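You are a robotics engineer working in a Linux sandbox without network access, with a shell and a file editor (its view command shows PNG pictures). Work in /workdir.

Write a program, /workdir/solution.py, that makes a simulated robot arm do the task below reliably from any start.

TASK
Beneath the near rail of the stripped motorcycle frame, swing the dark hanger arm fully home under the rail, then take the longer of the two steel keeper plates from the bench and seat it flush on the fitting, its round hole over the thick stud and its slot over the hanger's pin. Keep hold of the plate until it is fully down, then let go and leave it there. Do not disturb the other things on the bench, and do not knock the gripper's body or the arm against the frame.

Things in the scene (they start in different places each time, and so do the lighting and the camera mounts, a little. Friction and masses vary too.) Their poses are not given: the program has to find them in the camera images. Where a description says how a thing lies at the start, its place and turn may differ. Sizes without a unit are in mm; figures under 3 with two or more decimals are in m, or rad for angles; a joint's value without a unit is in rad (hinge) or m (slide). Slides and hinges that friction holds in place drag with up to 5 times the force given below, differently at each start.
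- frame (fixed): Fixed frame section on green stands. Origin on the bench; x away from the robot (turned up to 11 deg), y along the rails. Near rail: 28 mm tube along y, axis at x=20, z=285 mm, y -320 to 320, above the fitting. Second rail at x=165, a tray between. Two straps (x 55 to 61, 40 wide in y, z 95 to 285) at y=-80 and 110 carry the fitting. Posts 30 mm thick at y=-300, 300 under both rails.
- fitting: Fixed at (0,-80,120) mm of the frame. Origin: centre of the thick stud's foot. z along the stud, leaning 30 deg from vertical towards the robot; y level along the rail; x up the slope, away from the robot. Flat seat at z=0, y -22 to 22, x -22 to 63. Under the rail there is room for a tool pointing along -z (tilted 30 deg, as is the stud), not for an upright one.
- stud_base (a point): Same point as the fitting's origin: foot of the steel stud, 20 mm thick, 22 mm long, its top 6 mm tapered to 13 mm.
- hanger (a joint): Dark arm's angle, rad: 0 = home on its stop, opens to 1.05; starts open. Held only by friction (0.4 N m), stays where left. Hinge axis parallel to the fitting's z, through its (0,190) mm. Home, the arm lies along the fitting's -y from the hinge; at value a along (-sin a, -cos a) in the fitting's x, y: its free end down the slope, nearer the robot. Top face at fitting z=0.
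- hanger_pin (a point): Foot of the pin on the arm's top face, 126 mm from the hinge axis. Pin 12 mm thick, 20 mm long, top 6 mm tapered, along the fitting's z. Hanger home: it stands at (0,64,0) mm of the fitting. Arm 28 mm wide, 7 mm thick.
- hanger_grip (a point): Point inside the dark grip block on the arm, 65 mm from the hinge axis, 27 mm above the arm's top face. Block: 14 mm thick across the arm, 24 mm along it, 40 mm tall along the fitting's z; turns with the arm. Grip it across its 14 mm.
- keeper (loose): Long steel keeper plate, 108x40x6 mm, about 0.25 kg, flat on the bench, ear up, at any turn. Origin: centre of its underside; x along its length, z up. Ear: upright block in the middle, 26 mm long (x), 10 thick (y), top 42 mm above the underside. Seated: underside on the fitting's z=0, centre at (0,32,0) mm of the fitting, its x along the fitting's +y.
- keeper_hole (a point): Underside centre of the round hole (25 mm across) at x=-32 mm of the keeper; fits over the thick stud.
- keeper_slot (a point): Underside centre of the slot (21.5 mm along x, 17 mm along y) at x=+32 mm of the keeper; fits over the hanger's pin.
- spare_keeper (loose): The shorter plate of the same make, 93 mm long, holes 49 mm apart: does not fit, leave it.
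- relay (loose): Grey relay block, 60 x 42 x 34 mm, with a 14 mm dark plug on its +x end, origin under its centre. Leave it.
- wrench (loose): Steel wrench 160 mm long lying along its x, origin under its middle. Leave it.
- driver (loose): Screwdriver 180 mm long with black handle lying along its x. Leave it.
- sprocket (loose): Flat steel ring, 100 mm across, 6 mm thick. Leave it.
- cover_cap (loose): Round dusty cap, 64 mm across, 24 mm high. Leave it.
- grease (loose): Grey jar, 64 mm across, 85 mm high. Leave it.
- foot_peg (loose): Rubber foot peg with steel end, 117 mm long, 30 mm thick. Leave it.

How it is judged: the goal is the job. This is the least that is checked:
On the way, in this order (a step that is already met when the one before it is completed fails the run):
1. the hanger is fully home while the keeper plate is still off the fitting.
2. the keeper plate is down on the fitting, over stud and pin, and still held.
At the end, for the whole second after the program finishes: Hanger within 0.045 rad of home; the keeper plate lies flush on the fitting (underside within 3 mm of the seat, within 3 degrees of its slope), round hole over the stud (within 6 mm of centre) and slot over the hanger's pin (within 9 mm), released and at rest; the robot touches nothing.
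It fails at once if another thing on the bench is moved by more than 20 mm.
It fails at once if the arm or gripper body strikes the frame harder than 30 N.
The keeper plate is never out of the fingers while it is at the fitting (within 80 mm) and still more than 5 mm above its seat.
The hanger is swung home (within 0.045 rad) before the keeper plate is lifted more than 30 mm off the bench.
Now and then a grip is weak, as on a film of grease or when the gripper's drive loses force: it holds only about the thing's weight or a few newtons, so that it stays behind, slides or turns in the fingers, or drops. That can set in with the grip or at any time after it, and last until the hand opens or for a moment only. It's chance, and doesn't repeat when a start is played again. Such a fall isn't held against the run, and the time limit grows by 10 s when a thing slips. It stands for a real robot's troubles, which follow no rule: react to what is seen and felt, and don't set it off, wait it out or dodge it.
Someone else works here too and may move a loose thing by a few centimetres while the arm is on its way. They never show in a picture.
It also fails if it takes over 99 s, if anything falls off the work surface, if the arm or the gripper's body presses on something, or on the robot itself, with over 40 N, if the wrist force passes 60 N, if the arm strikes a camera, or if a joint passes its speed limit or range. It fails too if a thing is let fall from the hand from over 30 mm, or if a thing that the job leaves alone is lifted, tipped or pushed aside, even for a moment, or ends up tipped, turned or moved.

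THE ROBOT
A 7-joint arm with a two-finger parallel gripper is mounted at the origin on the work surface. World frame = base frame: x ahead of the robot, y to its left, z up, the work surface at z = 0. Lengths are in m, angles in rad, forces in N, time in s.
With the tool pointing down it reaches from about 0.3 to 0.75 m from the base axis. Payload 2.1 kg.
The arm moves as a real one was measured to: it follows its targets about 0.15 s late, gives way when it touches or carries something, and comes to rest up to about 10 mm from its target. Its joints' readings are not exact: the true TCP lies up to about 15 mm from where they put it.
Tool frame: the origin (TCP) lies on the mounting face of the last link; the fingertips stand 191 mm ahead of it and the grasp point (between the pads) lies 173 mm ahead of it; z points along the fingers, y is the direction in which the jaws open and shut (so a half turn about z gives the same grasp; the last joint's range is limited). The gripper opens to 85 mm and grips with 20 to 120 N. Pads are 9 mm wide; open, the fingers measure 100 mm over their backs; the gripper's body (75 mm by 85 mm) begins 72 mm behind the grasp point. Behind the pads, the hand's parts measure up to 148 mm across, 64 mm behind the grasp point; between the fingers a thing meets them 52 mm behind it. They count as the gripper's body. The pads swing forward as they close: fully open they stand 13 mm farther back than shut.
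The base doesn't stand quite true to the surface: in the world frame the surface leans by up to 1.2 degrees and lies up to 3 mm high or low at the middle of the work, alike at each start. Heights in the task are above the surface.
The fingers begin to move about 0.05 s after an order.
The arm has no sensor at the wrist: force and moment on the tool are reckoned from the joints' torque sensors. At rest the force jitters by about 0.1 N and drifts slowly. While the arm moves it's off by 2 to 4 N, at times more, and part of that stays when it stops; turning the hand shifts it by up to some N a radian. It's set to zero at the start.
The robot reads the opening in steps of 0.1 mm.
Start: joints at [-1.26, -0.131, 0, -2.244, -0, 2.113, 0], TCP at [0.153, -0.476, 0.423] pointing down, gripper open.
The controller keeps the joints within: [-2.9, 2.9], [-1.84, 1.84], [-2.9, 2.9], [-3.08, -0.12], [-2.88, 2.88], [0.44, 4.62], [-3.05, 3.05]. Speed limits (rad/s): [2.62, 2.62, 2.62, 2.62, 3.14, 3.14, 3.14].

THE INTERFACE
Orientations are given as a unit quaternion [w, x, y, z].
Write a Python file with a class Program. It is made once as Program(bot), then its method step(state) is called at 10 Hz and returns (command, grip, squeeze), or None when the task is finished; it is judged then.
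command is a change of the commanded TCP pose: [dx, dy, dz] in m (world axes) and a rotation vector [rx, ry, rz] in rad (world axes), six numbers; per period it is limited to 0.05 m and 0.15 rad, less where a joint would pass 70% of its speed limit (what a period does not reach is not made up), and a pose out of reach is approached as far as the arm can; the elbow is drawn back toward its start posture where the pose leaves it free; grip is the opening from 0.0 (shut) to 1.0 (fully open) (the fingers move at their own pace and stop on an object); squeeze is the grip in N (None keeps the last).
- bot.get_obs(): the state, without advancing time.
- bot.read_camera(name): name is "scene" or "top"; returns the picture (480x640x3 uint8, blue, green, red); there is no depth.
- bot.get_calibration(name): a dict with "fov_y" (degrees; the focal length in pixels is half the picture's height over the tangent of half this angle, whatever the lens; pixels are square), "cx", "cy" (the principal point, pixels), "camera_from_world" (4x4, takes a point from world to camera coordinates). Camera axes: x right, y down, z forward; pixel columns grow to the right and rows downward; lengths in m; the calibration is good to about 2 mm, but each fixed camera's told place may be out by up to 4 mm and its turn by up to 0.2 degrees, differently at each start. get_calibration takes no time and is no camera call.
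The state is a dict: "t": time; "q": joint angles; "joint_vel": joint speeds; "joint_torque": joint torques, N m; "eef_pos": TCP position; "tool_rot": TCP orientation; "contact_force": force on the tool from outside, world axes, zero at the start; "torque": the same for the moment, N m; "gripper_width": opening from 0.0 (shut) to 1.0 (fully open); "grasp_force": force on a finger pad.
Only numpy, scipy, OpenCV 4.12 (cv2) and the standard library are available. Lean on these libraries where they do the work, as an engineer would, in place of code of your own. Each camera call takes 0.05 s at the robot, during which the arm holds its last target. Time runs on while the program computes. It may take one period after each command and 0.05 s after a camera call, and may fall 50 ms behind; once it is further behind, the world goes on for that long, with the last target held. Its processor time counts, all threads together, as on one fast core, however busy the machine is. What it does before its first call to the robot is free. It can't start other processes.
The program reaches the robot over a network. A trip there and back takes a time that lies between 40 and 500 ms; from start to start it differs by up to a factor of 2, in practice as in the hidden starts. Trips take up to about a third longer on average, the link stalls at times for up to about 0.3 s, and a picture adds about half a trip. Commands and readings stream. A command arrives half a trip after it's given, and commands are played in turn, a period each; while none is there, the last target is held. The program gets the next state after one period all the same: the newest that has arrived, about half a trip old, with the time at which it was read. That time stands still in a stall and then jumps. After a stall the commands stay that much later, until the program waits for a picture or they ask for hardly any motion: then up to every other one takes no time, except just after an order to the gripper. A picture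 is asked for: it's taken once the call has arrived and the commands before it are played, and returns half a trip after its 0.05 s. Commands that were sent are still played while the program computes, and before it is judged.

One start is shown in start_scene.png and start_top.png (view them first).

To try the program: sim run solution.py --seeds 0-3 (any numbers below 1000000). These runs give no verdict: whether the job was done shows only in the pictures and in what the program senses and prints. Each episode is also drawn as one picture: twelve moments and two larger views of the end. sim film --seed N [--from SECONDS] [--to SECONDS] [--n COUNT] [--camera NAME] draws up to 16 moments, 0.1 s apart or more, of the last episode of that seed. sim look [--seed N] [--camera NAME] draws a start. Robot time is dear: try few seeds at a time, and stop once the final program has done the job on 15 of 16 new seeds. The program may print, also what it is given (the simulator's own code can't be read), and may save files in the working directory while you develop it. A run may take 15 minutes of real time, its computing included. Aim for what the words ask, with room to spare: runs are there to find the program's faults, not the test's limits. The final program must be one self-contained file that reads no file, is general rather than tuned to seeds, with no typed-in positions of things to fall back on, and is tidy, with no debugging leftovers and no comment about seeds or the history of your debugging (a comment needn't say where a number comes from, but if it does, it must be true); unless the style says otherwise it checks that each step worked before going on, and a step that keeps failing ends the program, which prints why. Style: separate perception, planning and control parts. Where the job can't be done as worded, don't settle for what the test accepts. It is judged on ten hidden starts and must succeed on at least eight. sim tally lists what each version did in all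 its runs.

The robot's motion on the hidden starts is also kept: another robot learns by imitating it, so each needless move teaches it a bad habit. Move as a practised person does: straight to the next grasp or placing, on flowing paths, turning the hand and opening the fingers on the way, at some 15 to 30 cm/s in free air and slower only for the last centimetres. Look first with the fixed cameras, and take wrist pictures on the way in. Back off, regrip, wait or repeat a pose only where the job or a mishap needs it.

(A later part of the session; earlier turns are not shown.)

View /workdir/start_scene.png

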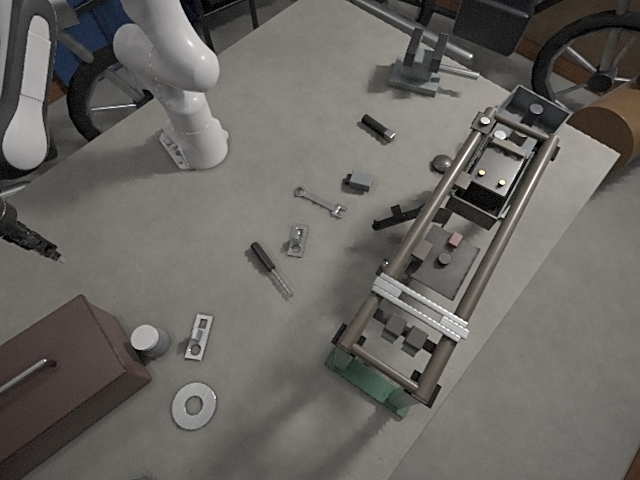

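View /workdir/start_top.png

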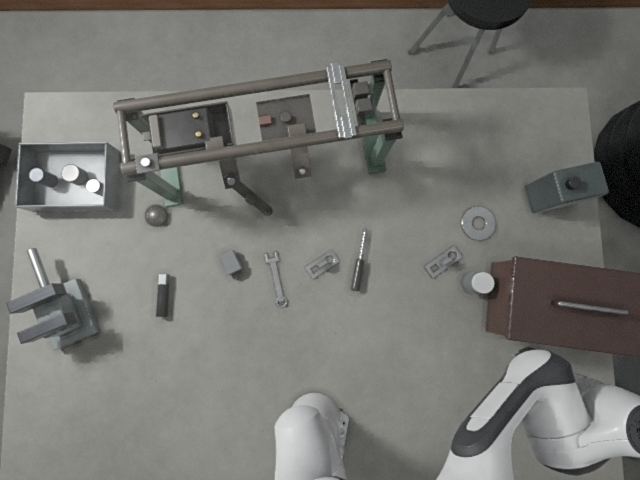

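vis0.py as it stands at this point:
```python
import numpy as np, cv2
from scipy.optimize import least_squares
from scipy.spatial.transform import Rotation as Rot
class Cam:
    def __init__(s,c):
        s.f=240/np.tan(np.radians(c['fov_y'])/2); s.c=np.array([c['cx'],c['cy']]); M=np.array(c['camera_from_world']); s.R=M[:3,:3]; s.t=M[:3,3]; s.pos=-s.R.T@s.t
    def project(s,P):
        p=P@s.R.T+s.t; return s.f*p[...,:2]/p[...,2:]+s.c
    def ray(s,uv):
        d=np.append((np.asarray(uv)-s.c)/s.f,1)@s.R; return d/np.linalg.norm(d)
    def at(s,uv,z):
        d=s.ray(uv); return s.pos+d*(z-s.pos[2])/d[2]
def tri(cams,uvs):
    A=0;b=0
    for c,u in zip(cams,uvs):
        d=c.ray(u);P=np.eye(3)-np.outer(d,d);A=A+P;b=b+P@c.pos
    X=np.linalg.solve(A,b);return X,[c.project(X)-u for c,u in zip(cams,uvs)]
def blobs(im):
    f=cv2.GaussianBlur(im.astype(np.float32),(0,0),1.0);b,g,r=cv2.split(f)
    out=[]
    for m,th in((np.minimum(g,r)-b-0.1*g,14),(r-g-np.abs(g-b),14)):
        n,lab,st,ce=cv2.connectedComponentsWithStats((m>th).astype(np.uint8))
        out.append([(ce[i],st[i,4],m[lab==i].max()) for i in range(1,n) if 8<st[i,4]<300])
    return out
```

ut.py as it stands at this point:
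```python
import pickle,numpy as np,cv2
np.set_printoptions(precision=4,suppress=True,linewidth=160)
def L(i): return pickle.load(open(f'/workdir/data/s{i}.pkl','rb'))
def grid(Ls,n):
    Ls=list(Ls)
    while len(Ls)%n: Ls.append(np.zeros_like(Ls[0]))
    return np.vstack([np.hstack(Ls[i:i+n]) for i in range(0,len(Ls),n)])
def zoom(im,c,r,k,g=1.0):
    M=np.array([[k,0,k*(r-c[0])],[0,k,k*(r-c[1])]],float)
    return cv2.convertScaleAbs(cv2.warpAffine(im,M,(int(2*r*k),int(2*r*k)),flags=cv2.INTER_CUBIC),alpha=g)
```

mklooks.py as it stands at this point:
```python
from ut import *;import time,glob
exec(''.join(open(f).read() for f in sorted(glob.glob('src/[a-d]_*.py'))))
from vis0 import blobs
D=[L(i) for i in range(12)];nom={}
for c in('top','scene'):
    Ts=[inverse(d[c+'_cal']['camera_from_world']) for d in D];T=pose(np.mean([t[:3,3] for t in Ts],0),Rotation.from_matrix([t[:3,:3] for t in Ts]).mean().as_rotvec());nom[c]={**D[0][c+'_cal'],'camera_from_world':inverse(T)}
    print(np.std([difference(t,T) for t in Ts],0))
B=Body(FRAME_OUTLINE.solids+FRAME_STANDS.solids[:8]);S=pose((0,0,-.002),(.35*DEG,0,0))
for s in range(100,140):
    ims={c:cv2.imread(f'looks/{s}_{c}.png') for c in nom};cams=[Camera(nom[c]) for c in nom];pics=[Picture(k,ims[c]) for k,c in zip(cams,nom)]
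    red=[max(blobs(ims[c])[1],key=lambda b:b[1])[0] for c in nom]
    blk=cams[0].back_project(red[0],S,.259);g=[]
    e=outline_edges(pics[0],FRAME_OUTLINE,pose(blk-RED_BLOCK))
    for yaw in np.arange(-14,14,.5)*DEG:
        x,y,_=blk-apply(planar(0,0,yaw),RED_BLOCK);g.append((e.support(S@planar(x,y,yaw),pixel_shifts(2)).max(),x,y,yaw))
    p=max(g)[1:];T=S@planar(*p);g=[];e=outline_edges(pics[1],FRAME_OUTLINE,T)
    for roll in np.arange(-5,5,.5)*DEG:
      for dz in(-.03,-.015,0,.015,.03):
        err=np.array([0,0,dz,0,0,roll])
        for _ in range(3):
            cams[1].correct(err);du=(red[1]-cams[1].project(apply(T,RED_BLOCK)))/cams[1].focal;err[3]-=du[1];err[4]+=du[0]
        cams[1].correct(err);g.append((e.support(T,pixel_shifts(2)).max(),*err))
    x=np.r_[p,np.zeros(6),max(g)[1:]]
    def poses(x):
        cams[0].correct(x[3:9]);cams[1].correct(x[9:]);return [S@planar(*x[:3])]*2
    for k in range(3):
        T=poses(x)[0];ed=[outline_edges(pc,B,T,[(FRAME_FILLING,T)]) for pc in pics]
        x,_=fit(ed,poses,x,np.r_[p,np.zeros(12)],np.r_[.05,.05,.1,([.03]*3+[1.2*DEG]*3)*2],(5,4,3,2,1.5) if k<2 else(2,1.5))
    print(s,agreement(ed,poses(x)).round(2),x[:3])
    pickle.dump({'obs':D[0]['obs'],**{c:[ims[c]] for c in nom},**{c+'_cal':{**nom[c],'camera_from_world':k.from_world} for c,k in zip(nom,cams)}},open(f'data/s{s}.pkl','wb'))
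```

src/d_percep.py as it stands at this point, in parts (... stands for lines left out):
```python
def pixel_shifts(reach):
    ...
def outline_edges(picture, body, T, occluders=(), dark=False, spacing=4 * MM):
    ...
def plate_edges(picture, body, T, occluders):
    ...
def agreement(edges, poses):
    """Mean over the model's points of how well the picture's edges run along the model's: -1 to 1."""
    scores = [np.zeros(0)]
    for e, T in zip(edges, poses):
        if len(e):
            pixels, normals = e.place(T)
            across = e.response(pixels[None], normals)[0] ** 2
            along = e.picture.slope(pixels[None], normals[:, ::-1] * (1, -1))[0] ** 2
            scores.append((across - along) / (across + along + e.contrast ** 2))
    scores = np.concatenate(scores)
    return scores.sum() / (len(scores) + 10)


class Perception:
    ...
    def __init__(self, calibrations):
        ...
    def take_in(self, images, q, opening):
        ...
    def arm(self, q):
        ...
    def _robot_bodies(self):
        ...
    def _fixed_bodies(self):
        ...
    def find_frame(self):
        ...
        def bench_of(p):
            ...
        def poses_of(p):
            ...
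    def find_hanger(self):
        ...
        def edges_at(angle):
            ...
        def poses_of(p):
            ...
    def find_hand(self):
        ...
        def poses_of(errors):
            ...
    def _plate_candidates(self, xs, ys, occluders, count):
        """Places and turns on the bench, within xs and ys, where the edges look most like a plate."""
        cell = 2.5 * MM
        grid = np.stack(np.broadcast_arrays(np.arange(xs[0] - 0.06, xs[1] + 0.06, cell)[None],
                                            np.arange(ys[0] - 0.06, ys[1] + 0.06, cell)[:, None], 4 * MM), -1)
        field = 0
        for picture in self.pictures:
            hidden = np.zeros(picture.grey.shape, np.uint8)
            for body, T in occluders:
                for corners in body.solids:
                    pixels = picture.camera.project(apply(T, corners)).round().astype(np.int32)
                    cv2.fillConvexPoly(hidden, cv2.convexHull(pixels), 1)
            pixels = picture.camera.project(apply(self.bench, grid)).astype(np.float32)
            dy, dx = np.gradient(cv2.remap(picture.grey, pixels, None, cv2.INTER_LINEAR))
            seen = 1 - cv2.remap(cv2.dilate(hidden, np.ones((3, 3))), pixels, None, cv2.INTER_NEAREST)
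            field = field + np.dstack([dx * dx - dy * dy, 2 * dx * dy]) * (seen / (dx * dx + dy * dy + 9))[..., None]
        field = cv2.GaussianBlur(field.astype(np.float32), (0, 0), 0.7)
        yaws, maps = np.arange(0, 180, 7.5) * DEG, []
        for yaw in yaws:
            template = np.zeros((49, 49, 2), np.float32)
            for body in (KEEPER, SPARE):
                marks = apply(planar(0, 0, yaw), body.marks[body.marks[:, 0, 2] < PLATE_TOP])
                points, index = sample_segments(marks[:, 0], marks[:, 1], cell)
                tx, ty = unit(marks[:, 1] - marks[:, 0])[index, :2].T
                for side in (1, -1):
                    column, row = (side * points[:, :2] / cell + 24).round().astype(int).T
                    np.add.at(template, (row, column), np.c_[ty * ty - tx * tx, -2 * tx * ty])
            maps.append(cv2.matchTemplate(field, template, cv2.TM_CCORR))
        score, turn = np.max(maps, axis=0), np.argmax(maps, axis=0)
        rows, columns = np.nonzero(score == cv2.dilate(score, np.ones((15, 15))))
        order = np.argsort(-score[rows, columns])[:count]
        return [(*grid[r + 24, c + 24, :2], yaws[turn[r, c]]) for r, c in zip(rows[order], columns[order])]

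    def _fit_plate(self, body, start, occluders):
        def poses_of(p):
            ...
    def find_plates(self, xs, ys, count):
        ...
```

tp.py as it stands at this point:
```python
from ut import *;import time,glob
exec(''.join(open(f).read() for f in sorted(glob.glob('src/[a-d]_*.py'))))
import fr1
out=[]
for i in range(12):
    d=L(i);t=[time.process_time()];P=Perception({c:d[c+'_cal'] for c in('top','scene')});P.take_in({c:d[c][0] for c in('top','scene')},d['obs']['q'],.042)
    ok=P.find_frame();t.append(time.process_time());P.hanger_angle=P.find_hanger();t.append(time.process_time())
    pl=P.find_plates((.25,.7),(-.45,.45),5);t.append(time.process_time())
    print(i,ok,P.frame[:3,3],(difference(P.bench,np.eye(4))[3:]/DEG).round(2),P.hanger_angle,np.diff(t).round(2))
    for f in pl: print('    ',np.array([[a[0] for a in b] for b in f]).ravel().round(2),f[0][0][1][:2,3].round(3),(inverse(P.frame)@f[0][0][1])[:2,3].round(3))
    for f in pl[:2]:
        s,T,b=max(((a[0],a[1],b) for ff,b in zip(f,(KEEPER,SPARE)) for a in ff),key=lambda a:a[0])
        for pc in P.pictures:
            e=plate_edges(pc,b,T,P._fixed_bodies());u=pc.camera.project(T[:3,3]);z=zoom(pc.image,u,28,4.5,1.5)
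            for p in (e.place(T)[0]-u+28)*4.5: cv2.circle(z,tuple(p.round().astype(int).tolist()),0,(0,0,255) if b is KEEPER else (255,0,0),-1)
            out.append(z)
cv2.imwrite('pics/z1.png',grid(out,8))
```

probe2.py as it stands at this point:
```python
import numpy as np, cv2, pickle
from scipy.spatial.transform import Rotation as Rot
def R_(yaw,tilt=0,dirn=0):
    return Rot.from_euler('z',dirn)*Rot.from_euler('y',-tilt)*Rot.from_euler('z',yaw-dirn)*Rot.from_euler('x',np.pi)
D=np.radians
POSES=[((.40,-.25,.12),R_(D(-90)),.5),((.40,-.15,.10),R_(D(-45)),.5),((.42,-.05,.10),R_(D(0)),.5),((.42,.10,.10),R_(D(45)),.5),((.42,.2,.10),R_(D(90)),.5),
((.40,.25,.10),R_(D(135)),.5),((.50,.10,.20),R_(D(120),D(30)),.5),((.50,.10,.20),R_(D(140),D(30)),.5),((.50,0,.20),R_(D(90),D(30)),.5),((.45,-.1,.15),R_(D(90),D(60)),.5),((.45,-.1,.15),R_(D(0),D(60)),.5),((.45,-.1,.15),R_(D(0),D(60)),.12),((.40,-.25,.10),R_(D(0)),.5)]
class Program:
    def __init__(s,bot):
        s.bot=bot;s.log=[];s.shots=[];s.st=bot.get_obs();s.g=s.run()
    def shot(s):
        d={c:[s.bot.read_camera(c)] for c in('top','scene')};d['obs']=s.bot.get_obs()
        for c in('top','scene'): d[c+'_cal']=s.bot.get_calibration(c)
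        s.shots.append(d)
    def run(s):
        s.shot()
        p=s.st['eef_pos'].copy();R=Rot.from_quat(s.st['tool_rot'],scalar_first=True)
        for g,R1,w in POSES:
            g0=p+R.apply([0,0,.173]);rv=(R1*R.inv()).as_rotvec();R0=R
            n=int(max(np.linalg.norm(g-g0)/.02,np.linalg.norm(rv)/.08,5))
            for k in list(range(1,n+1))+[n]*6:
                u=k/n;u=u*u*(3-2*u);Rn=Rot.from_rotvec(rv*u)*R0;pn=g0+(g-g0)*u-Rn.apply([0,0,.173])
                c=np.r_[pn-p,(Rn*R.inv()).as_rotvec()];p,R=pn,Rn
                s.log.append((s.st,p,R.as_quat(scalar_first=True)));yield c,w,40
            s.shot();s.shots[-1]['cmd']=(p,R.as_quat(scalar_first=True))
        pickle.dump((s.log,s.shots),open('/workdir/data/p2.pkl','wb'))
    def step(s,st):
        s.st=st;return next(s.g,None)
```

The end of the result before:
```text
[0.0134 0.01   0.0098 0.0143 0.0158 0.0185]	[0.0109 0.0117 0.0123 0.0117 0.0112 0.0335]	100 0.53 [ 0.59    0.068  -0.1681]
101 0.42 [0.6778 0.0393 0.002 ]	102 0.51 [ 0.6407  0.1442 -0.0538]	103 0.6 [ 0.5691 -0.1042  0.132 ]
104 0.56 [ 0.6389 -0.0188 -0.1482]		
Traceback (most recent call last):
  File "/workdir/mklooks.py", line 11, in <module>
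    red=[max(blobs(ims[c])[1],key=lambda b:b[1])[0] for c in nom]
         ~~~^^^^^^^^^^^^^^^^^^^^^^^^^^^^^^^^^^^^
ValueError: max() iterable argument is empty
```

```bash
cd /workdir; python3 - <<'E'
s=open('mklooks.py').read()
s=s.replace("red=[max(blobs(ims[c])[1],key=lambda b:b[1])[0] for c in nom]","red=[max(blobs(ims['top'])[1],key=lambda b:b[1])[0]]")
a=s.index("        for _ in range(3):");b=s.index("    x=np.r_[p")
s=s[:a]+"""        cams[1].correct(err);sh=pixel_shifts(22)*1.2;v=e.support(T,sh);du=sh[v.argmax()]/cams[1].focal;err[3]-=du[1];err[4]+=du[0];g.append((v.max(),*err))
"""+s[b:]
s=s.replace("e=outline_edges(pics[1],FRAME_OUTLINE,T)","e=outline_edges(pics[1],FRAME_OUTLINE,T,[(FRAME_FILLING,T)],spacing=.008)")
s=s.replace("from vis0","FLOOR=3\nfrom vis0")
open('mklooks.py','w').write(s)
E
OMP_NUM_THREADS=1 python3 mklooks.py | paste - - -
python3 - <<'E'
s=open('src/d_percep.py').read()
a=s.index("            across = e.response");b=s.index("    scores = np.concatenate")
s=s[:a]+"""            field = cv2.remap(e.picture.field, pixels[None].astype(np.float32), None, cv2.INTER_LINEAR)[0]
            scores.append(np.sum(field * doubled(normals), axis=1))
"""+s[b:]
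a=s.index("            dy, dx = np.gradient");b=s.index("        score, turn")
s=s[:a]+"""            seen = 1 - cv2.remap(cv2.dilate(hidden, np.ones((3, 3))), pixels, None, cv2.INTER_NEAREST)
            field = field + edge_field(cv2.remap(picture.grey, pixels, None, cv2.INTER_LINEAR), FLOOR) * seen[..., None]
        yaws, maps = np.arange(0, 180, 7.5) * DEG, []
        for yaw in yaws:
            fits = []
            for body in (KEEPER, SPARE):
                marks = body.marks[body.marks[:, 0, 2] < PLATE_TOP]
                points, index = sample_segments(marks[:, 0], marks[:, 1], cell)
                along = unit(marks[:, 1] - marks[:, 0])[index]
                weights = np.where(np.abs(along[:, :1]) > 0.8, WL, 1.0)
                template = np.zeros((49, 49, 2), np.float32)
                for turn in (planar(0, 0, yaw), planar(0, 0, yaw + np.pi)):
                    column, row = (apply(turn, points)[:, :2] / cell + 24).round().astype(int).T
                    np.add.at(template, (row, column), -doubled(apply(turn, along)) * weights / weights.sum())
                fits.append(cv2.matchTemplate(field, template, cv2.TM_CCORR))
            maps.append(np.maximum(*fits))
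"""+s[b:]
open('src/d_percep.py','w').write(s)
E
cat > tp.py <<'E'
from ut import *;import time,glob,sys
FLOOR=float(sys.argv[1]);WL=float(sys.argv[2])
exec(''.join(open(f).read() for f in sorted(glob.glob('src/[a-d]_*.py'))))
out=[]
for i in [*range(12),*range(100,140)]:
    d=L(i);t=[time.process_time()];P=Perception({c:d[c+'_cal'] for c in('top','scene')});P.take_in({c:d[c][0] for c in('top','scene')},d['obs']['q'],.042)
    ok=P.find_frame();t.append(time.process_time());P.hanger_angle=P.find_hanger();t.append(time.process_time())
    pl=P.find_plates((.25,.7),(-.45,.45),8);t.append(time.process_time())
    S=np.array([[[a[0] for a in b] for b in f] for f in pl]);o=np.argsort(-S.max((1,2)))
    print(i,ok,round(P.hanger_angle,2),np.diff(t).round(2),o[:2],S[o[0]].ravel().round(2),S[o[1]].ravel().round(2),S[o[2]].max().round(2))
    k=S[:,0].max(1).argmax()
    for f in [pl[k]]:
        s,T,b=max(((a[0],a[1],b) for ff,b in zip(f,(KEEPER,)) for a in ff),key=lambda a:a[0])
        for pc in P.pictures:
            e=plate_edges(pc,b,T,P._fixed_bodies());u=pc.camera.project(T[:3,3]);z=zoom(pc.image,u,26,3.6,1.5)
            cv2.circle(z,tuple(((pc.camera.project(apply(T,(-.032,0,.004)))-u+26)*3.6).round().astype(int).tolist()),2,(0,0,255),-1);cv2.putText(z,str(i),(0,15),0,.5,(0,0,255))
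            out.append(z)
cv2.imwrite('pics/z1.png',grid(out,10))
E
OMP_NUM_THREADS=1 python3 tp.py 3 .4
```

View /workdir/pics/z1.png

```text
[0.0134 0.01   0.0098 0.0143 0.0158 0.0185]	[0.0109 0.0117 0.0123 0.0117 0.0112 0.0335]	100 0.52 [ 0.5899  0.0697 -0.1673]
101 0.4 [0.6899 0.0347 0.0038]	102 0.51 [ 0.6407  0.1442 -0.0538]	103 0.6 [ 0.5691 -0.1041  0.1321]
104 0.48 [ 0.6384 -0.003  -0.1444]	105 0.51 [ 0.5917  0.1707 -0.0075]	106 0.61 [ 0.656  -0.0449  0.0195]
107 0.47 [0.5891 0.0993 0.0906]	108 0.57 [ 0.5759 -0.02   -0.0978]	109 0.59 [ 0.6704 -0.0268 -0.0912]
110 0.45 [0.6804 0.0097 0.0207]	111 0.56 [ 0.5951 -0.1047 -0.113 ]	112 0.51 [ 0.6261  0.1045 -0.1933]
113 0.47 [0.621  0.0091 0.0021]	114 0.65 [ 0.5763 -0.0697  0.0654]	115 0.55 [ 0.5848 -0.0747  0.1175]
116 0.51 [ 0.6602 -0.0139  0.1587]	117 0.53 [ 0.5632 -0.1447 -0.0581]	118 0.45 [ 0.6195  0.0344 -0.104 ]
119 0.49 [ 0.6408  0.1451 -0.1396]	120 0.57 [ 0.6178 -0.0082  0.0755]	121 0.58 [ 0.6207 -0.0396  0.0079]
122 0.54 [ 0.6841 -0.0188 -0.1101]	123 0.59 [ 0.6107  0.007  -0.0987]	124 0.59 [ 0.6376 -0.0495  0.0821]
125 0.52 [ 0.5646 -0.0917 -0.1076]	126 0.48 [ 0.6871 -0.0051  0.1807]	127 0.6 [ 0.5614 -0.0753  0.1389]
128 0.42 [ 0.6748  0.0353 -0.0374]	129 0.55 [ 0.5854 -0.0155  0.1451]	130 0.46 [ 0.6676 -0.1565 -0.0831]
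131 0.58 [ 0.6981 -0.0886 -0.13  ]	132 0.58 [ 0.6461  0.0066 -0.1456]	133 0.07 [ 0.2701 -0.456   0.1682]
134 0.59 [ 0.6303 -0.0073  0.0824]	135 0.61 [ 0.6853  0.0081 -0.1613]	136 0.46 [ 0.6488 -0.1454 -0.0566]
137 0.57 [0.6551 0.0091 0.0481]	138 0.52 [ 0.6436 -0.061   0.163 ]	139 0.49 [ 0.5553  0.1442 -0.0145]
0 True 0.87 [0.09 0.04 0.55] [0 1] [0.45 0.47 0.62 0.59] [0.5  0.61 0.42 0.49] 0.41
1 True 0.61 [0.08 0.03 0.55] [0 1] [0.47 0.49 0.61 0.66] [0.57 0.52 0.41 0.41] 0.47
2 True 0.76 [0.09 0.04 0.56] [0 1] [0.52 0.59 0.41 0.46] [0.42 0.41 0.45 0.48] 0.42
3 True 0.5 [0.08 0.03 0.54] [0 3] [0.62 0.55 0.43 0.42] [0.34 0.33 0.4  0.39] 0.39
4 True 0.76 [0.08 0.03 0.55] [0 1] [0.58 0.54 0.4  0.4 ] [0.45 0.45 0.54 0.56] 0.41
5 True 0.48 [0.08 0.03 0.55] [0 1] [0.57 0.64 0.49 0.44] [0.39 0.41 0.48 0.51] 0.37
6 True 0.95 [0.08 0.03 0.54] [0 1] [0.69 0.63 0.46 0.47] [0.44 0.44 0.57 0.6 ] 0.42
7 True 0.63 [0.08 0.03 0.53] [1 0] [0.53 0.56 0.44 0.48] [0.43 0.45 0.56 0.51] 0.38
8 True 0.89 [0.08 0.03 0.53] [0 1] [0.49 0.49 0.59 0.68] [0.6  0.66 0.51 0.5 ] 0.44
9 True 0.76 [0.08 0.03 0.54] [0 1] [0.69 0.63 0.49 0.48] [0.4  0.4  0.56 0.48] 0.22
10 True 0.77 [0.08 0.03 0.55] [0 1] [0.65 0.72 0.47 0.51] [0.47 0.5  0.59 0.65] 0.3
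11 True 0.53 [0.08 0.03 0.54] [1 0] [0.71 0.64 0.49 0.45] [0.5  0.51 0.7  0.65] 0.3
100 True 0.95 [0.08 0.03 0.55] [0 1] [0.43 0.42 0.57 0.53] [0.46 0.42 0.33 0.29] 0.4
101 True 0.6 [0.08 0.03 0.54] [0 1] [0.41 0.42 0.34 0.31] [0.38 0.42 0.31 0.33] 0.36
102 True 0.8 [0.08 0.03 0.55] [0 1] [0.51 0.52 0.72 0.65] [0.67 0.6  0.47 0.44] 0.24
103 True 0.89 [0.07 0.03 0.52] [0 1] [0.59 0.51 0.48 0.41] [0.32 0.32 0.43 0.39] 0.21
104 True 0.64 [0.07 0.03 0.52] [1 0] [0.51 0.49 0.64 0.56] [0.63 0.6  0.47 0.5 ] 0.25
105 True 0.65 [0.07 0.03 0.52] [0 1] [0.74 0.69 0.49 0.49] [0.45 0.49 0.58 0.66] 0.26
106 True 0.94 [0.08 0.03 0.53] [0 1] [0.64 0.71 0.48 0.5 ] [0.41 0.44 0.55 0.6 ] 0.46
107 True 0.7 [0.08 0.03 0.54] [0 1] [0.63 0.71 0.49 0.54] [0.31 0.29 0.38 0.39] 0.22
108 True 0.57 [0.08 0.03 0.53] [0 2] [0.47 0.47 0.54 0.59] [0.51 0.58 0.35 0.32] 0.27
109 True 0.76 [0.07 0.03 0.52] [0 1] [0.69 0.63 0.51 0.51] [0.49 0.51 0.66 0.57] 0.23
110 True 0.58 [0.08 0.03 0.53] [0 1] [0.59 0.66 0.44 0.47] [0.46 0.48 0.58 0.64] 0.44
111 True 0.57 [0.08 0.03 0.53] [0 1] [0.62 0.55 0.44 0.4 ] [0.45 0.43 0.58 0.53] 0.4
112 True 0.49 [0.08 0.03 0.53] [0 1] [0.5  0.48 0.67 0.62] [0.53 0.61 0.43 0.47] 0.21
113 True 0.69 [0.08 0.03 0.53] [2 1] [0.39 0.45 0.38 0.39] [0.25 0.26 0.35 0.36] 0.35
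114 True 0.75 [0.08 0.03 0.53] [1 0] [0.48 0.49 0.66 0.62] [0.64 0.57 0.43 0.45] 0.41
115 True 0.46 [0.07 0.03 0.52] [1 0] [0.34 0.37 0.31 0.34] [0.28 0.26 0.32 0.32] 0.3
116 True 0.71 [0.07 0.03 0.53] [0 1] [0.46 0.44 0.59 0.54] [0.4  0.44 0.38 0.37] 0.35
117 True 0.71 [0.08 0.03 0.58] [0 1] [0.6  0.65 0.47 0.47] [0.45 0.46 0.62 0.58] 0.38
118 True 0.72 [0.08 0.04 0.59] [0 2] [0.59 0.62 0.44 0.48] [0.24 0.26 0.36 0.32] 0.19
119 True 0.82 [0.08 0.04 0.58] [0 1] [0.72 0.66 0.51 0.5 ] [0.43 0.48 0.61 0.67] 0.2
120 True 0.95 [0.08 0.04 0.59] [0 1] [0.54 0.61 0.42 0.45] [0.45 0.47 0.55 0.59] 0.2
121 True 0.76 [0.08 0.04 0.59] [0 1] [0.53 0.57 0.38 0.4 ] [0.46 0.45 0.56 0.53] 0.39
122 True 0.88 [0.08 0.04 0.56] [0 1] [0.64 0.6  0.47 0.48] [0.45 0.45 0.63 0.59] 0.27
123 True 0.54 [0.08 0.04 0.56] [0 1] [0.45 0.46 0.6  0.55] [0.58 0.55 0.45 0.44] 0.27
124 True 0.79 [0.08 0.04 0.55] [0 1] [0.62 0.68 0.45 0.51] [0.51 0.49 0.66 0.59] 0.26
125 True 0.5 [0.08 0.03 0.55] [0 1] [0.49 0.5  0.6  0.63] [0.28 0.24 0.27 0.25] 0.18
126 True 0.51 [0.08 0.03 0.57] [0 1] [0.74 0.65 0.51 0.49] [0.47 0.49 0.59 0.67] 0.25
127 True 0.61 [0.08 0.04 0.58] [0 1] [0.63 0.7  0.49 0.48] [0.41 0.43 0.55 0.5 ] 0.35
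128 True 0.49 [0.09 0.04 0.56] [0 1] [0.59 0.55 0.47 0.47] [0.42 0.44 0.57 0.54] 0.18
129 True 0.85 [0.08 0.04 0.57] [0 5] [0.41 0.42 0.51 0.57] [0.33 0.32 0.41 0.4 ] 0.38
130 True 0.83 [0.08 0.04 0.55] [0 1] [0.68 0.65 0.5  0.54] [0.48 0.47 0.64 0.6 ] 0.42
131 True 0.5 [0.08 0.03 0.55] [0 1] [0.29 0.3  0.43 0.41] [0.36 0.33 0.29 0.27] 0.21
132 True 0.76 [0.08 0.03 0.53] [0 1] [0.55 0.62 0.43 0.44] [0.42 0.44 0.58 0.53] 0.42
133 False 0.72 [0.08 0.03 0.53] [3 0] [0.26 0.26 0.33 0.37] [0.34 0.31 0.34 0.31] 0.32
134 True 0.61 [0.07 0.03 0.54] [0 1] [0.61 0.68 0.48 0.54] [0.42 0.42 0.47 0.54] 0.39
135 True 0.53 [0.08 0.03 0.56] [0 1] [0.5  0.56 0.4  0.45] [0.41 0.39 0.51 0.47] 0.36
136 True 0.88 [0.08 0.04 0.55] [2 0] [0.25 0.27 0.36 0.37] [0.31 0.35 0.23 0.22] 0.22
137 True 0.48 [0.08 0.03 0.54] [0 1] [0.57 0.55 0.42 0.47] [0.43 0.45 0.5  0.57] 0.39
138 True 0.88 [0.08 0.03 0.55] [0 1] [0.52 0.55 0.4  0.39] [0.36 0.39 0.45 0.49] 0.39
139 True 0.62 [0.08 0.03 0.56] [0 1] [0.66 0.72 0.49 0.54] [0.43 0.44 0.56 0.52] 0.42
```

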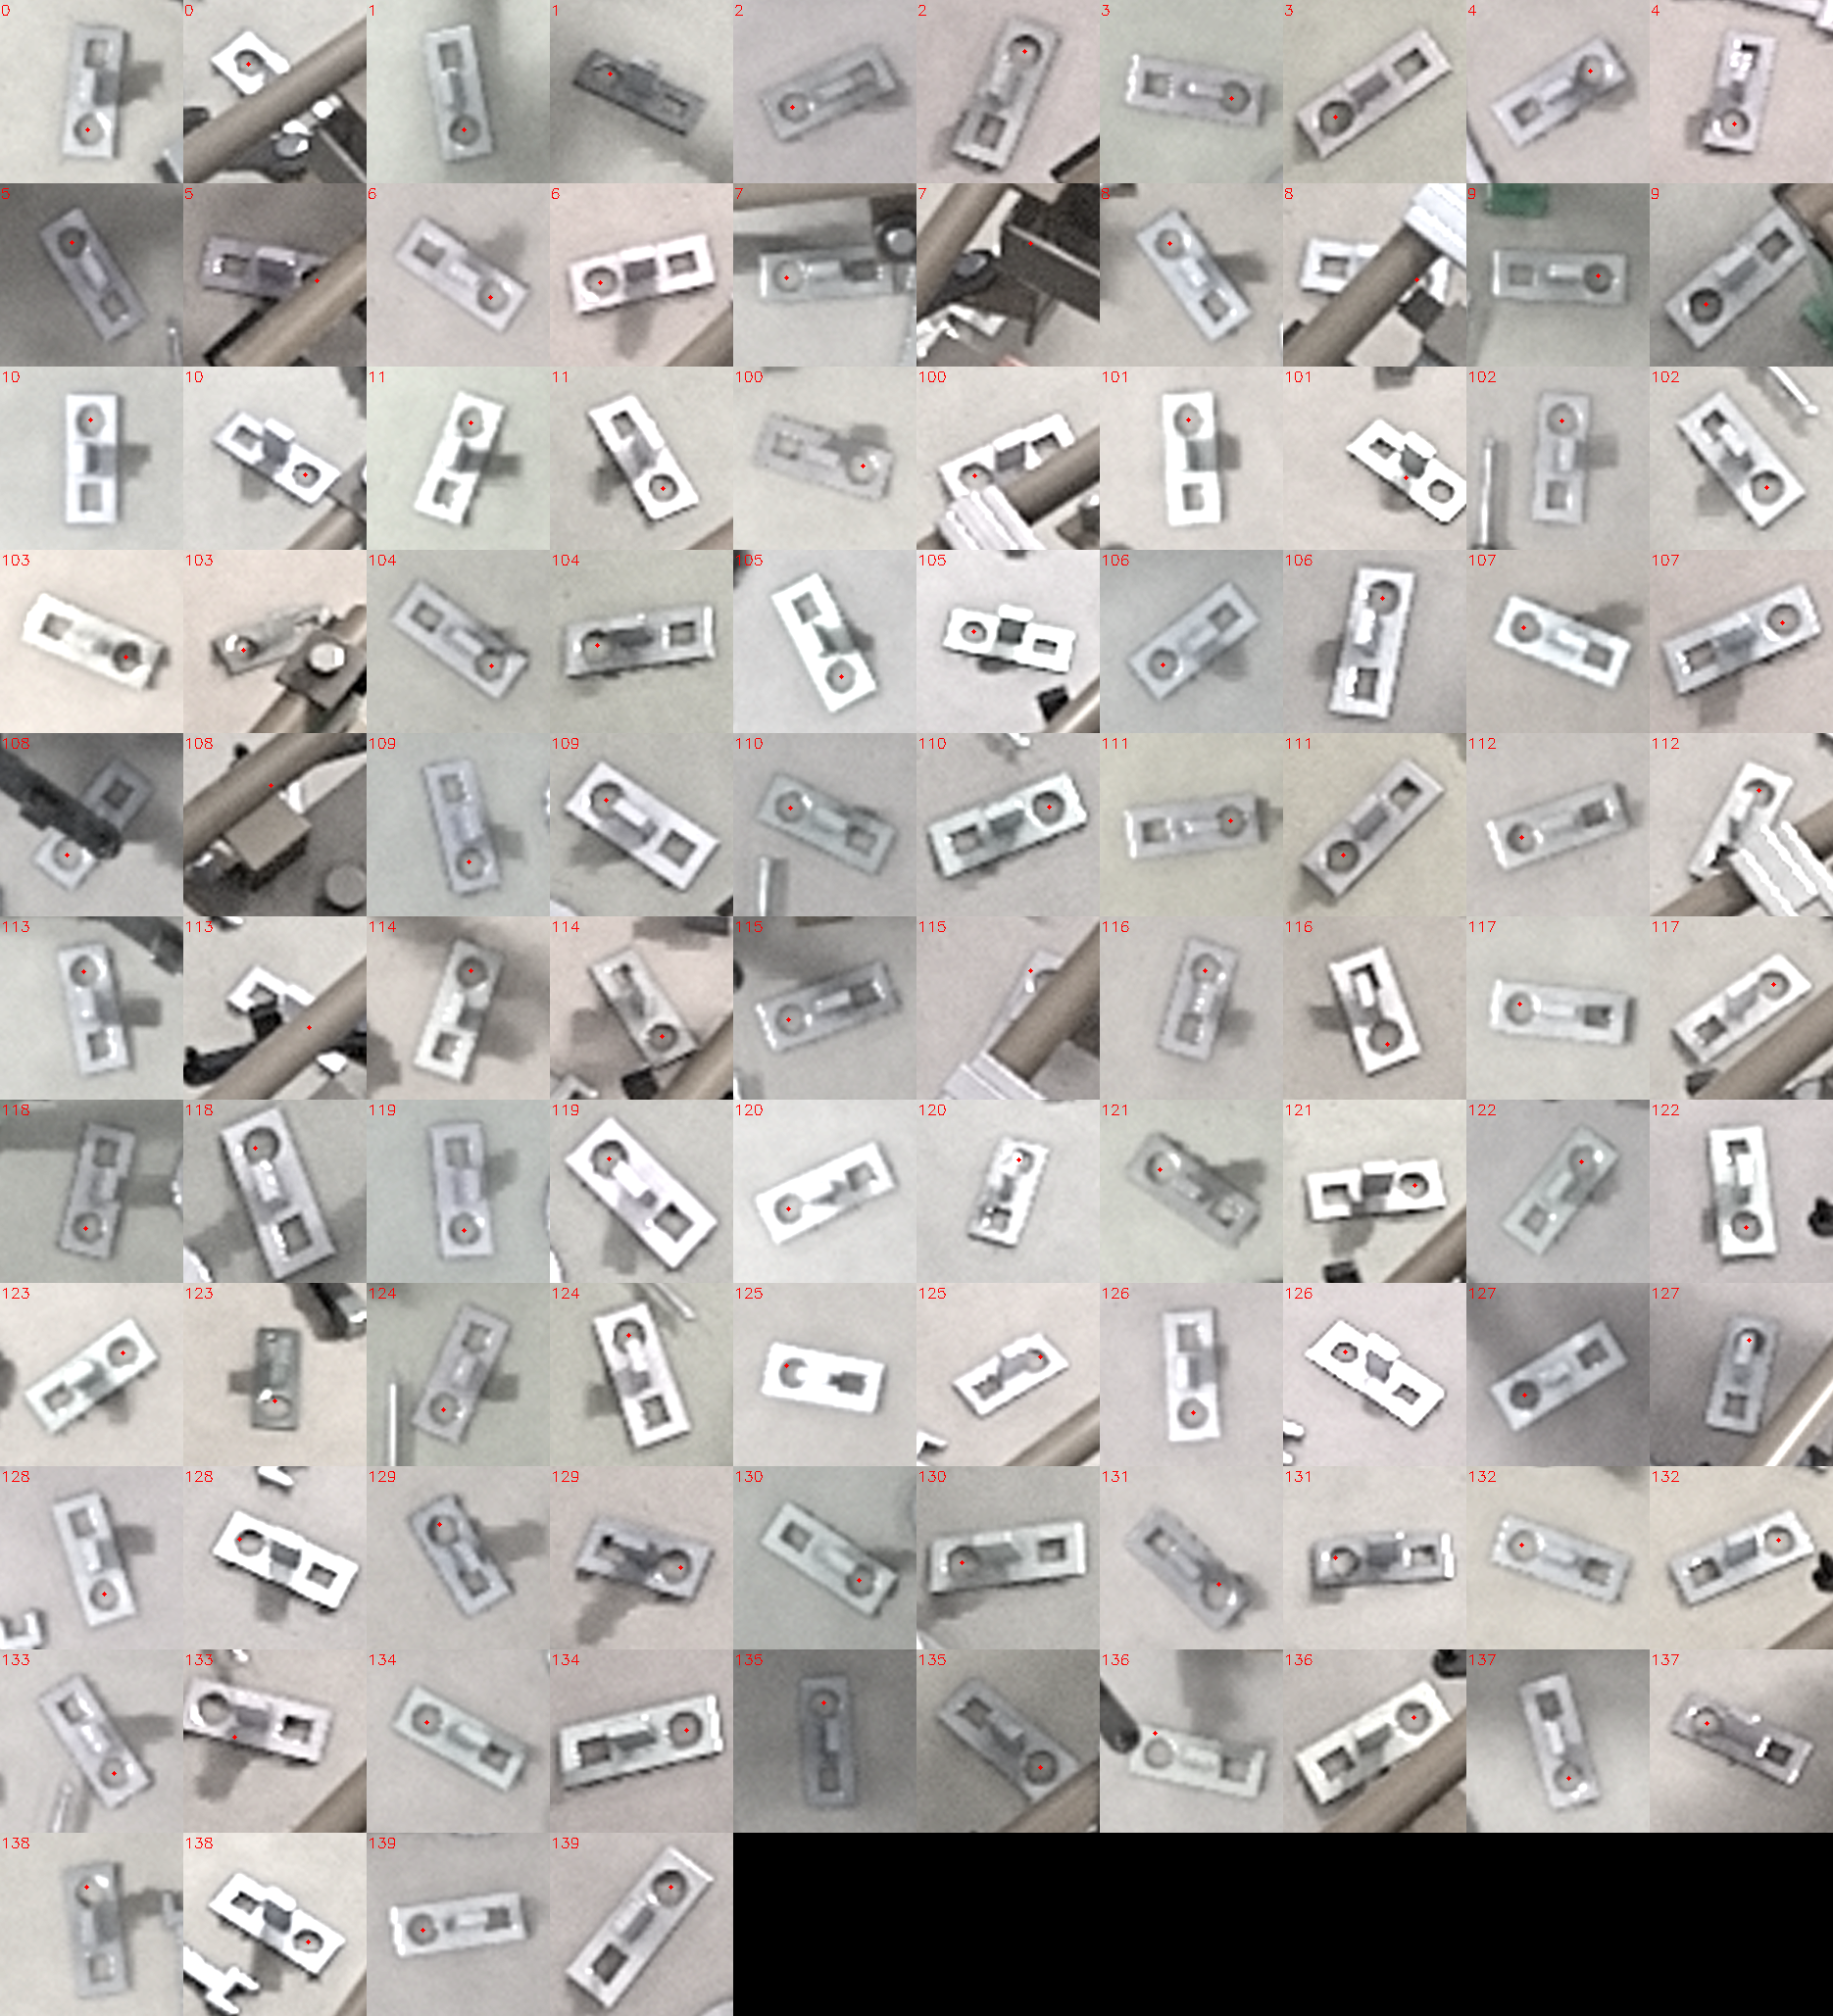

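```bash
cd /workdir; sed -i 's/FLOOR/3.0/; s/, WL, /, 0.4, /' src/c_edges.py src/d_percep.py; cat > dyn.py <<'E'
from ut import *;import glob
exec(''.join(open(f).read() for f in sorted(glob.glob('src/[a-b]_*.py'))))
log,shots=pickle.load(open('data/p2.pkl','rb'))
Q=lambda p,q:pose(p,Rotation.from_quat(q,scalar_first=True).as_rotvec())@GRASP_POINT
A=[];b=[]
for d,prev in zip(shots[1:10],shots):
    q=d['obs']['q'];a=ArmPose(q);e=difference(Q(*d['cmd']),a.hand);J=a.jacobian()
    J6=np.delete(J,2,1);qs=np.array([s['q'] for s,_,_ in log if s['t']<d['obs']['t']][-14:])
    print((np.linalg.solve(J6,e)/DEG).round(2),(np.linalg.pinv(J)@e/DEG).round(2),'last',((q-qs[-9])/DEG).round(1))
t=np.array([s['t'] for s,_,_ in log]);q=np.array([s['q'] for s,_,_ in log])
for k in range(44,100):
    a=ArmPose(q[k]);print(round(t[k],2),(q[k]/DEG).round(2),(log[k][0]['joint_vel']).round(2))
E
python3 dyn.py
```

```text
[-0.    0.74  0.4  -1.23  1.04  1.2 ] [-0.04  0.74  0.04  0.4  -1.22  1.04  1.2 ] last [ 9.   5.6 -1.5  1.1 -0.6  4.5 13.5]
[ 0.01 -1.14 -1.16  0.53  1.47 -1.3 ] [ 0.09 -1.14 -0.08 -1.16  0.52  1.47 -1.29] last [  9.1  -2.2  -2.7  -4.7  -0.    3.  -20.5]
[ 0.04 -1.14 -1.12  0.54  1.36 -1.28] [ 0.12 -1.14 -0.08 -1.12  0.53  1.36 -1.28] last [  9.1  -0.3  -1.6  -0.2  -0.    0.1 -19.5]
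[ 0.01  0.23  0.1   0.26  0.72 -1.12] [ 0.07  0.23 -0.06  0.1   0.25  0.72 -1.12] last [ 10.9  -0.   -0.    0.6   0.    0.3 -15.9]
[-0.06  0.71  0.85 -1.1  -0.57 -0.47] [-0.02  0.71 -0.04  0.85 -1.1  -0.57 -0.47] last [  7.7   3.9  -1.3   4.1  -0.6  -0.  -20.6]
[-0.05  0.81  1.03 -1.16 -0.87 -0.43] [-0.01  0.81 -0.05  1.03 -1.16 -0.87 -0.44] last [  5.1   0.7  -1.6   0.8  -0.1   0.  -23.7]
[-0.44 -0.89 -0.83 -1.82  1.46  1.56] [-1.   -0.91  0.63 -0.86 -1.33  1.52  1.2 ] last [-12.8  -7.4   1.4  -6.9 -14.7  15.   11. ]
[-0.18 -0.86 -0.76 -0.54  1.37 -0.78] [-0.06 -0.86 -0.14 -0.75 -0.65  1.35 -0.69] last [  0.4   0.   -0.8   0.   -2.1   0.  -17. ]
[ 0.02 -1.22 -1.12  0.12  1.43  0.65] [-0.06 -1.21  0.11 -1.12  0.24  1.44  0.57] last [-0.9 -0.8 -3.9 -1.2 12.   1.  10.2]
5.94 [ -29.07   -3.46   12.73 -150.03    1.24  145.04   16.94] [ 0.36 -0.03 -0.   -0.03  0.    0.01 -0.68]
6.04 [ -26.96   -3.63   12.81 -150.23    1.24  145.08   12.67] [ 0.37 -0.03  0.03 -0.03  0.    0.   -0.8 ]
6.14 [ -24.89   -3.81   13.08 -150.38    1.24  145.1     8.01] [ 0.36 -0.03  0.05 -0.02  0.    0.   -0.83]
6.23 [ -23.17   -3.92   13.33 -150.45    1.24  145.11    3.98] [ 0.31 -0.02  0.04 -0.01  0.    0.   -0.76]
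6.34 [ -21.45   -3.98   13.44 -150.46    1.23  145.13   -0.41] [ 0.25 -0.   -0.   -0.   -0.    0.01 -0.64]
6.44 [ -20.32   -3.98   13.44 -150.46    1.23  145.16   -3.45] [ 0.14  0.   -0.   -0.    0.    0.   -0.42]
6.52 [ -19.89   -3.98   13.44 -150.46    1.24  145.18   -4.88] [ 0.06 -0.   -0.   -0.   -0.    0.   -0.25]
6.64 [ -19.69   -3.98   13.3  -150.46    1.24  145.19   -6.08] [ 0.03  0.   -0.05 -0.    0.   -0.   -0.11]
6.74 [ -19.49   -3.98   12.93 -150.46    1.23  145.19   -6.56] [ 0.05 -0.   -0.07  0.    0.   -0.   -0.06]
6.82 [ -19.23   -3.98   12.59 -150.46    1.23  145.19   -6.74] [ 0.06 -0.   -0.07 -0.   -0.    0.   -0.02]
7.44 [ -17.82   -3.98   11.24 -150.46    1.24  145.19   -6.78] [ 0.  0. -0.  0. -0. -0.  0.]
7.54 [ -17.82   -3.98   11.24 -150.46    1.23  145.19   -6.78] [ 0. -0. -0. -0. -0. -0. -0.]
7.63 [ -17.67   -3.98   11.23 -150.46    1.24  145.19   -7.04] [ 0.06 -0.   -0.   -0.    0.    0.   -0.08]
7.74 [ -16.76   -3.98   11.23 -150.51    1.24  145.19   -8.15] [ 0.25  0.   -0.   -0.01 -0.   -0.   -0.26]
7.83 [ -15.05   -3.98   11.29 -150.59    1.24  145.19   -9.91] [ 0.38  0.    0.04 -0.01 -0.    0.   -0.39]
7.94 [ -12.57   -3.99   11.9  -150.66    1.24  145.22  -12.55] [ 0.42 -0.    0.14 -0.    0.    0.   -0.5 ]
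8.04 [ -10.09   -4.01   12.83 -150.66    1.23  145.26  -15.69] [ 0.44 -0.    0.18 -0.    0.    0.02 -0.6 ]
8.13 [  -7.78   -4.02   13.76 -150.66    1.24  145.39  -18.9 ] [ 0.43 -0.    0.17 -0.   -0.    0.03 -0.64]
8.23 [  -5.43   -4.02   14.62 -150.62    1.23  145.54  -22.49] [ 0.38 -0.    0.13  0.02  0.    0.01 -0.62]
8.33 [  -3.44   -4.02   15.16 -150.43    1.24  145.56  -25.78] [ 0.31  0.    0.06  0.04  0.   -0.   -0.53]
8.44 [  -1.91   -4.02   15.3  -150.18    1.23  145.56  -28.51] [ 0.17 -0.   -0.    0.03  0.   -0.   -0.35]
8.53 [  -1.41   -4.02   15.3  -150.09    1.23  145.56  -29.94] [ 0.03  0.   -0.    0.    0.   -0.   -0.2 ]
8.63 [  -1.33   -4.02   15.14 -150.08    1.23  145.56  -30.84] [ 0.01  0.   -0.06  0.   -0.   -0.   -0.12]
8.72 [  -1.16   -4.02   14.76 -150.08    1.23  145.56  -31.31] [ 0.05  0.   -0.08  0.   -0.    0.   -0.06]
8.83 [  -0.77   -4.02   14.26 -150.08    1.23  145.56  -31.54] [ 0.08  0.   -0.08  0.   -0.   -0.   -0.01]
9.46 [   0.8    -4.02   12.78 -150.08    1.23  145.56  -31.56] [ 0. -0. -0.  0. -0. -0.  0.]
9.54 [   0.8    -4.02   12.78 -150.08    1.24  145.56  -31.56] [ 0. -0.  0. -0. -0. -0. -0.]
9.62 [   0.87   -4.02   12.76 -150.08    1.24  145.56  -31.72] [ 0.04 -0.   -0.01 -0.   -0.    0.   -0.08]
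9.76 [   1.56   -4.02   12.68 -150.03    1.24  145.56  -33.11] [ 0.15  0.    0.    0.02  0.   -0.   -0.31]
9.85 [   2.57   -4.01   12.68 -149.86    1.23  145.56  -35.12] [ 0.24  0.01 -0.    0.05  0.    0.   -0.49]
9.96 [   4.35   -3.81   12.69 -149.4     1.24  145.56  -38.81] [ 0.33  0.06 -0.    0.1   0.    0.   -0.7 ]
10.06 [   6.23   -3.33   12.8  -148.71    1.24  145.56  -43.16] [ 0.32  0.11  0.04  0.14 -0.    0.   -0.82]
10.16 [   7.96   -2.57   13.12 -147.81    1.23  145.56  -47.99] [ 0.29  0.15  0.06  0.17  0.   -0.   -0.86]
10.26 [   9.43   -1.69   13.44 -146.84    1.22  145.56  -52.64] [ 0.23  0.16  0.04  0.17 -0.01  0.   -0.8 ]
10.36 [  10.63   -0.83   13.62 -145.92    1.07  145.56  -56.9 ] [ 0.19  0.14  0.01  0.15 -0.04 -0.   -0.68]
10.45 [  11.47   -0.16   13.63 -145.22    0.89  145.56  -59.92] [ 0.12  0.11 -0.    0.11 -0.03  0.   -0.46]
10.56 [  11.94    0.35   13.63 -144.74    0.75  145.56  -62.05] [ 0.03  0.05  0.    0.05 -0.01  0.   -0.22]
10.66 [  12.02    0.53   13.57 -144.61    0.69  145.56  -62.97] [ 0.02  0.01 -0.03  0.   -0.01 -0.   -0.11]
10.75 [  12.19    0.55   13.3  -144.6     0.66  145.56  -63.41] [ 0.05  0.   -0.06  0.   -0.    0.   -0.06]
10.85 [  12.51    0.55   12.91 -144.6     0.66  145.56  -63.64] [ 0.07  0.   -0.07 -0.   -0.   -0.   -0.02]
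11.43 [  13.98    0.55   11.5  -144.6     0.66  145.56  -63.75] [ 0.  0. -0. -0.  0.  0. -0.]
11.53 [  13.98    0.55   11.49 -144.6     0.66  145.56  -63.75] [ 0. -0.  0.  0. -0. -0. -0.]
11.64 [  14.09    0.55   11.44 -144.6     0.66  145.56  -64.17] [ 0.04 -0.   -0.02 -0.    0.   -0.   -0.14]
11.73 [  14.43    0.55   11.37 -144.58    0.65  145.56  -65.6 ] [ 0.09 -0.   -0.    0.    0.   -0.   -0.39]
11.84 [  15.16    0.55   11.37 -144.54    0.65  145.56  -68.93] [ 0.15  0.   -0.    0.01  0.    0.   -0.67]
11.94 [  16.12    0.58   11.37 -144.47    0.65  145.56  -73.43] [ 0.18  0.01 -0.    0.02 -0.   -0.   -0.88]
12.03 [  17.1     0.65   11.37 -144.36    0.65  145.56  -78.42] [ 0.19  0.02 -0.    0.03 -0.   -0.   -1.01]
12.14 [  18.24    0.8    11.37 -144.17    0.64  145.56  -84.79] [ 0.18  0.03 -0.    0.04 -0.    0.   -1.04]
12.24 [  19.18    0.97   11.37 -143.97    0.61  145.56  -90.5 ] [ 0.15  0.03  0.    0.04 -0.01  0.   -0.94]
12.33 [  19.85    1.13   11.38 -143.81    0.59  145.56  -94.72] [ 0.11  0.03 -0.    0.03 -0.01  0.   -0.74]
12.44 [  20.36    1.27   11.38 -143.66    0.55  145.56  -98.5 ] [ 0.06  0.02 -0.    0.02 -0.01 -0.   -0.47]
12.54 [  20.59    1.36   11.38 -143.58    0.53  145.56 -100.5 ] [ 0.02  0.01 -0.    0.01 -0.    0.   -0.23]
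12.62 [  20.64    1.39   11.37 -143.55    0.52  145.56 -101.29] [ 0.01  0.   -0.    0.   -0.    0.   -0.11]
12.72 [  20.76    1.39   11.24 -143.55    0.5   145.56 -101.74] [ 0.04 -0.   -0.04 -0.   -0.    0.   -0.05]
12.84 [  21.07    1.39   10.91 -143.55    0.5   145.56 -101.97] [ 0.05  0.   -0.06  0.   -0.    0.   -0.02]
13.45 [  22.24    1.39    9.75 -143.55    0.5   145.56 -102.09] [ 0.  0. -0.  0.  0.  0. -0.]
```

```bash
cd /workdir; cat > dyn.py <<'E'
from ut import *;import glob
exec(''.join(open(f).read() for f in sorted(glob.glob('src/[a-b]_*.py'))))
log,shots=pickle.load(open('data/p2.pkl','rb'))
Q=lambda p,q:pose(p,Rotation.from_quat(q,scalar_first=True).as_rotvec())@GRASP_POINT
def Jt(a):
    j=np.array(a.joints);ax=j[:,:3,2];return np.c_[np.cross(ax,a.tool[:3,3]-j[:,:3,3]),ax].T
for d in shots[1:10]:
    q=d['obs']['q'];a=ArmPose(q);e=difference(Q(*d['cmd']),a.hand);J=a.jacobian();dq=np.linalg.pinv(J)@e
    K=Jt(a).T@np.diag([750]*3+[15]*3)@Jt(a)+np.diag([40,30,50,25,35,25,10])
    qs=np.array([s['q'] for s,_,_ in log if s['t']<d['obs']['t']][-14:])
    print((K@dq).round(2),(e*([1e3]*3+[1/DEG]*3)).round(1),'last',((q-qs[-7])/DEG).round(1))
    C=J@inverse(K)@J.T
print(C*1e3)
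E
python3 dyn.py
```

```text
[-0.06  0.55 -0.    1.   -0.79  0.87  0.28] [ 4.3 -4.7 -1.5 -0.9 -0.3 -0.3] last [ 5.8  2.5 -3.3  1.1 -0.6  1.5  5.6]
[ 0.13 -1.78 -0.02 -0.34  0.15  0.91 -0.45] [ 0.4 -0.6  3.  -0.5 -1.4  0.9] last [  5.7  -1.6  -2.7  -2.4  -0.    1.5 -10.9]
[ 0.24 -1.78  0.07 -0.33  0.15  0.85 -0.45] [ 0.4 -0.1  3.1 -0.1 -1.4  0.9] last [  5.3  -0.1  -2.1  -0.   -0.    0.1 -10.8]
[ 0.31 -0.12  0.2   0.74 -0.02  0.62 -0.44] [ 3.4  1.5  0.   0.3 -0.5  0.9] last [ 6.2 -0.  -1.8  0.5  0.   0.  -9.1]
[ 0.3   0.6   0.28  1.06 -1.03 -0.12 -0.43] [ 2.9 -0.3 -0.9 -0.6  0.2  1.3] last [  4.5   2.2  -1.9   2.2  -0.6  -0.  -11.1]
[ 0.32  0.76  0.28  1.16 -1.07 -0.29 -0.42] [ 2.8 -0.1 -1.1 -0.8  0.3  1.3] last [  3.    0.4  -1.6   0.4  -0.1   0.  -11.6]
[-0.67 -1.88  0.54  0.04 -0.82  1.15  0.25] [ 0.  -0.1  5.2  0.3 -1.5 -0. ] last [-7.5 -2.4  2.5 -2.8 -7.1  7.6  6.1]
[ 0.5  -1.93  0.38  0.33 -0.73  1.17 -0.42] [ 0.1  1.5  5.4 -0.1 -1.3  1.3] last [  0.4  -0.   -0.8   0.   -1.6   0.  -13.1]
[-0.09 -2.3   0.03 -0.06  0.32  1.2   0.3 ] [-1.   0.9  6.1  0.5 -1.5 -0.6] last [-0.2 -0.3 -1.8 -0.4  6.1  0.4  5.6]
[[  1.3579   0.0068   0.7657   0.0301  -3.2188   0.0424]
 [  0.0068   1.4914   0.0196   0.8274  -0.1759   1.3867]
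 [  0.7657   0.0196   1.5351   0.103   -3.7277   0.0549]
 [  0.0301   0.8274   0.103   12.5604  -0.8715 -17.7129]
 [ -3.2188  -0.1759  -3.7277  -0.8715  18.8481  -0.382 ]
 [  0.0424   1.3867   0.0549 -17.7129  -0.382   33.5377]]
```

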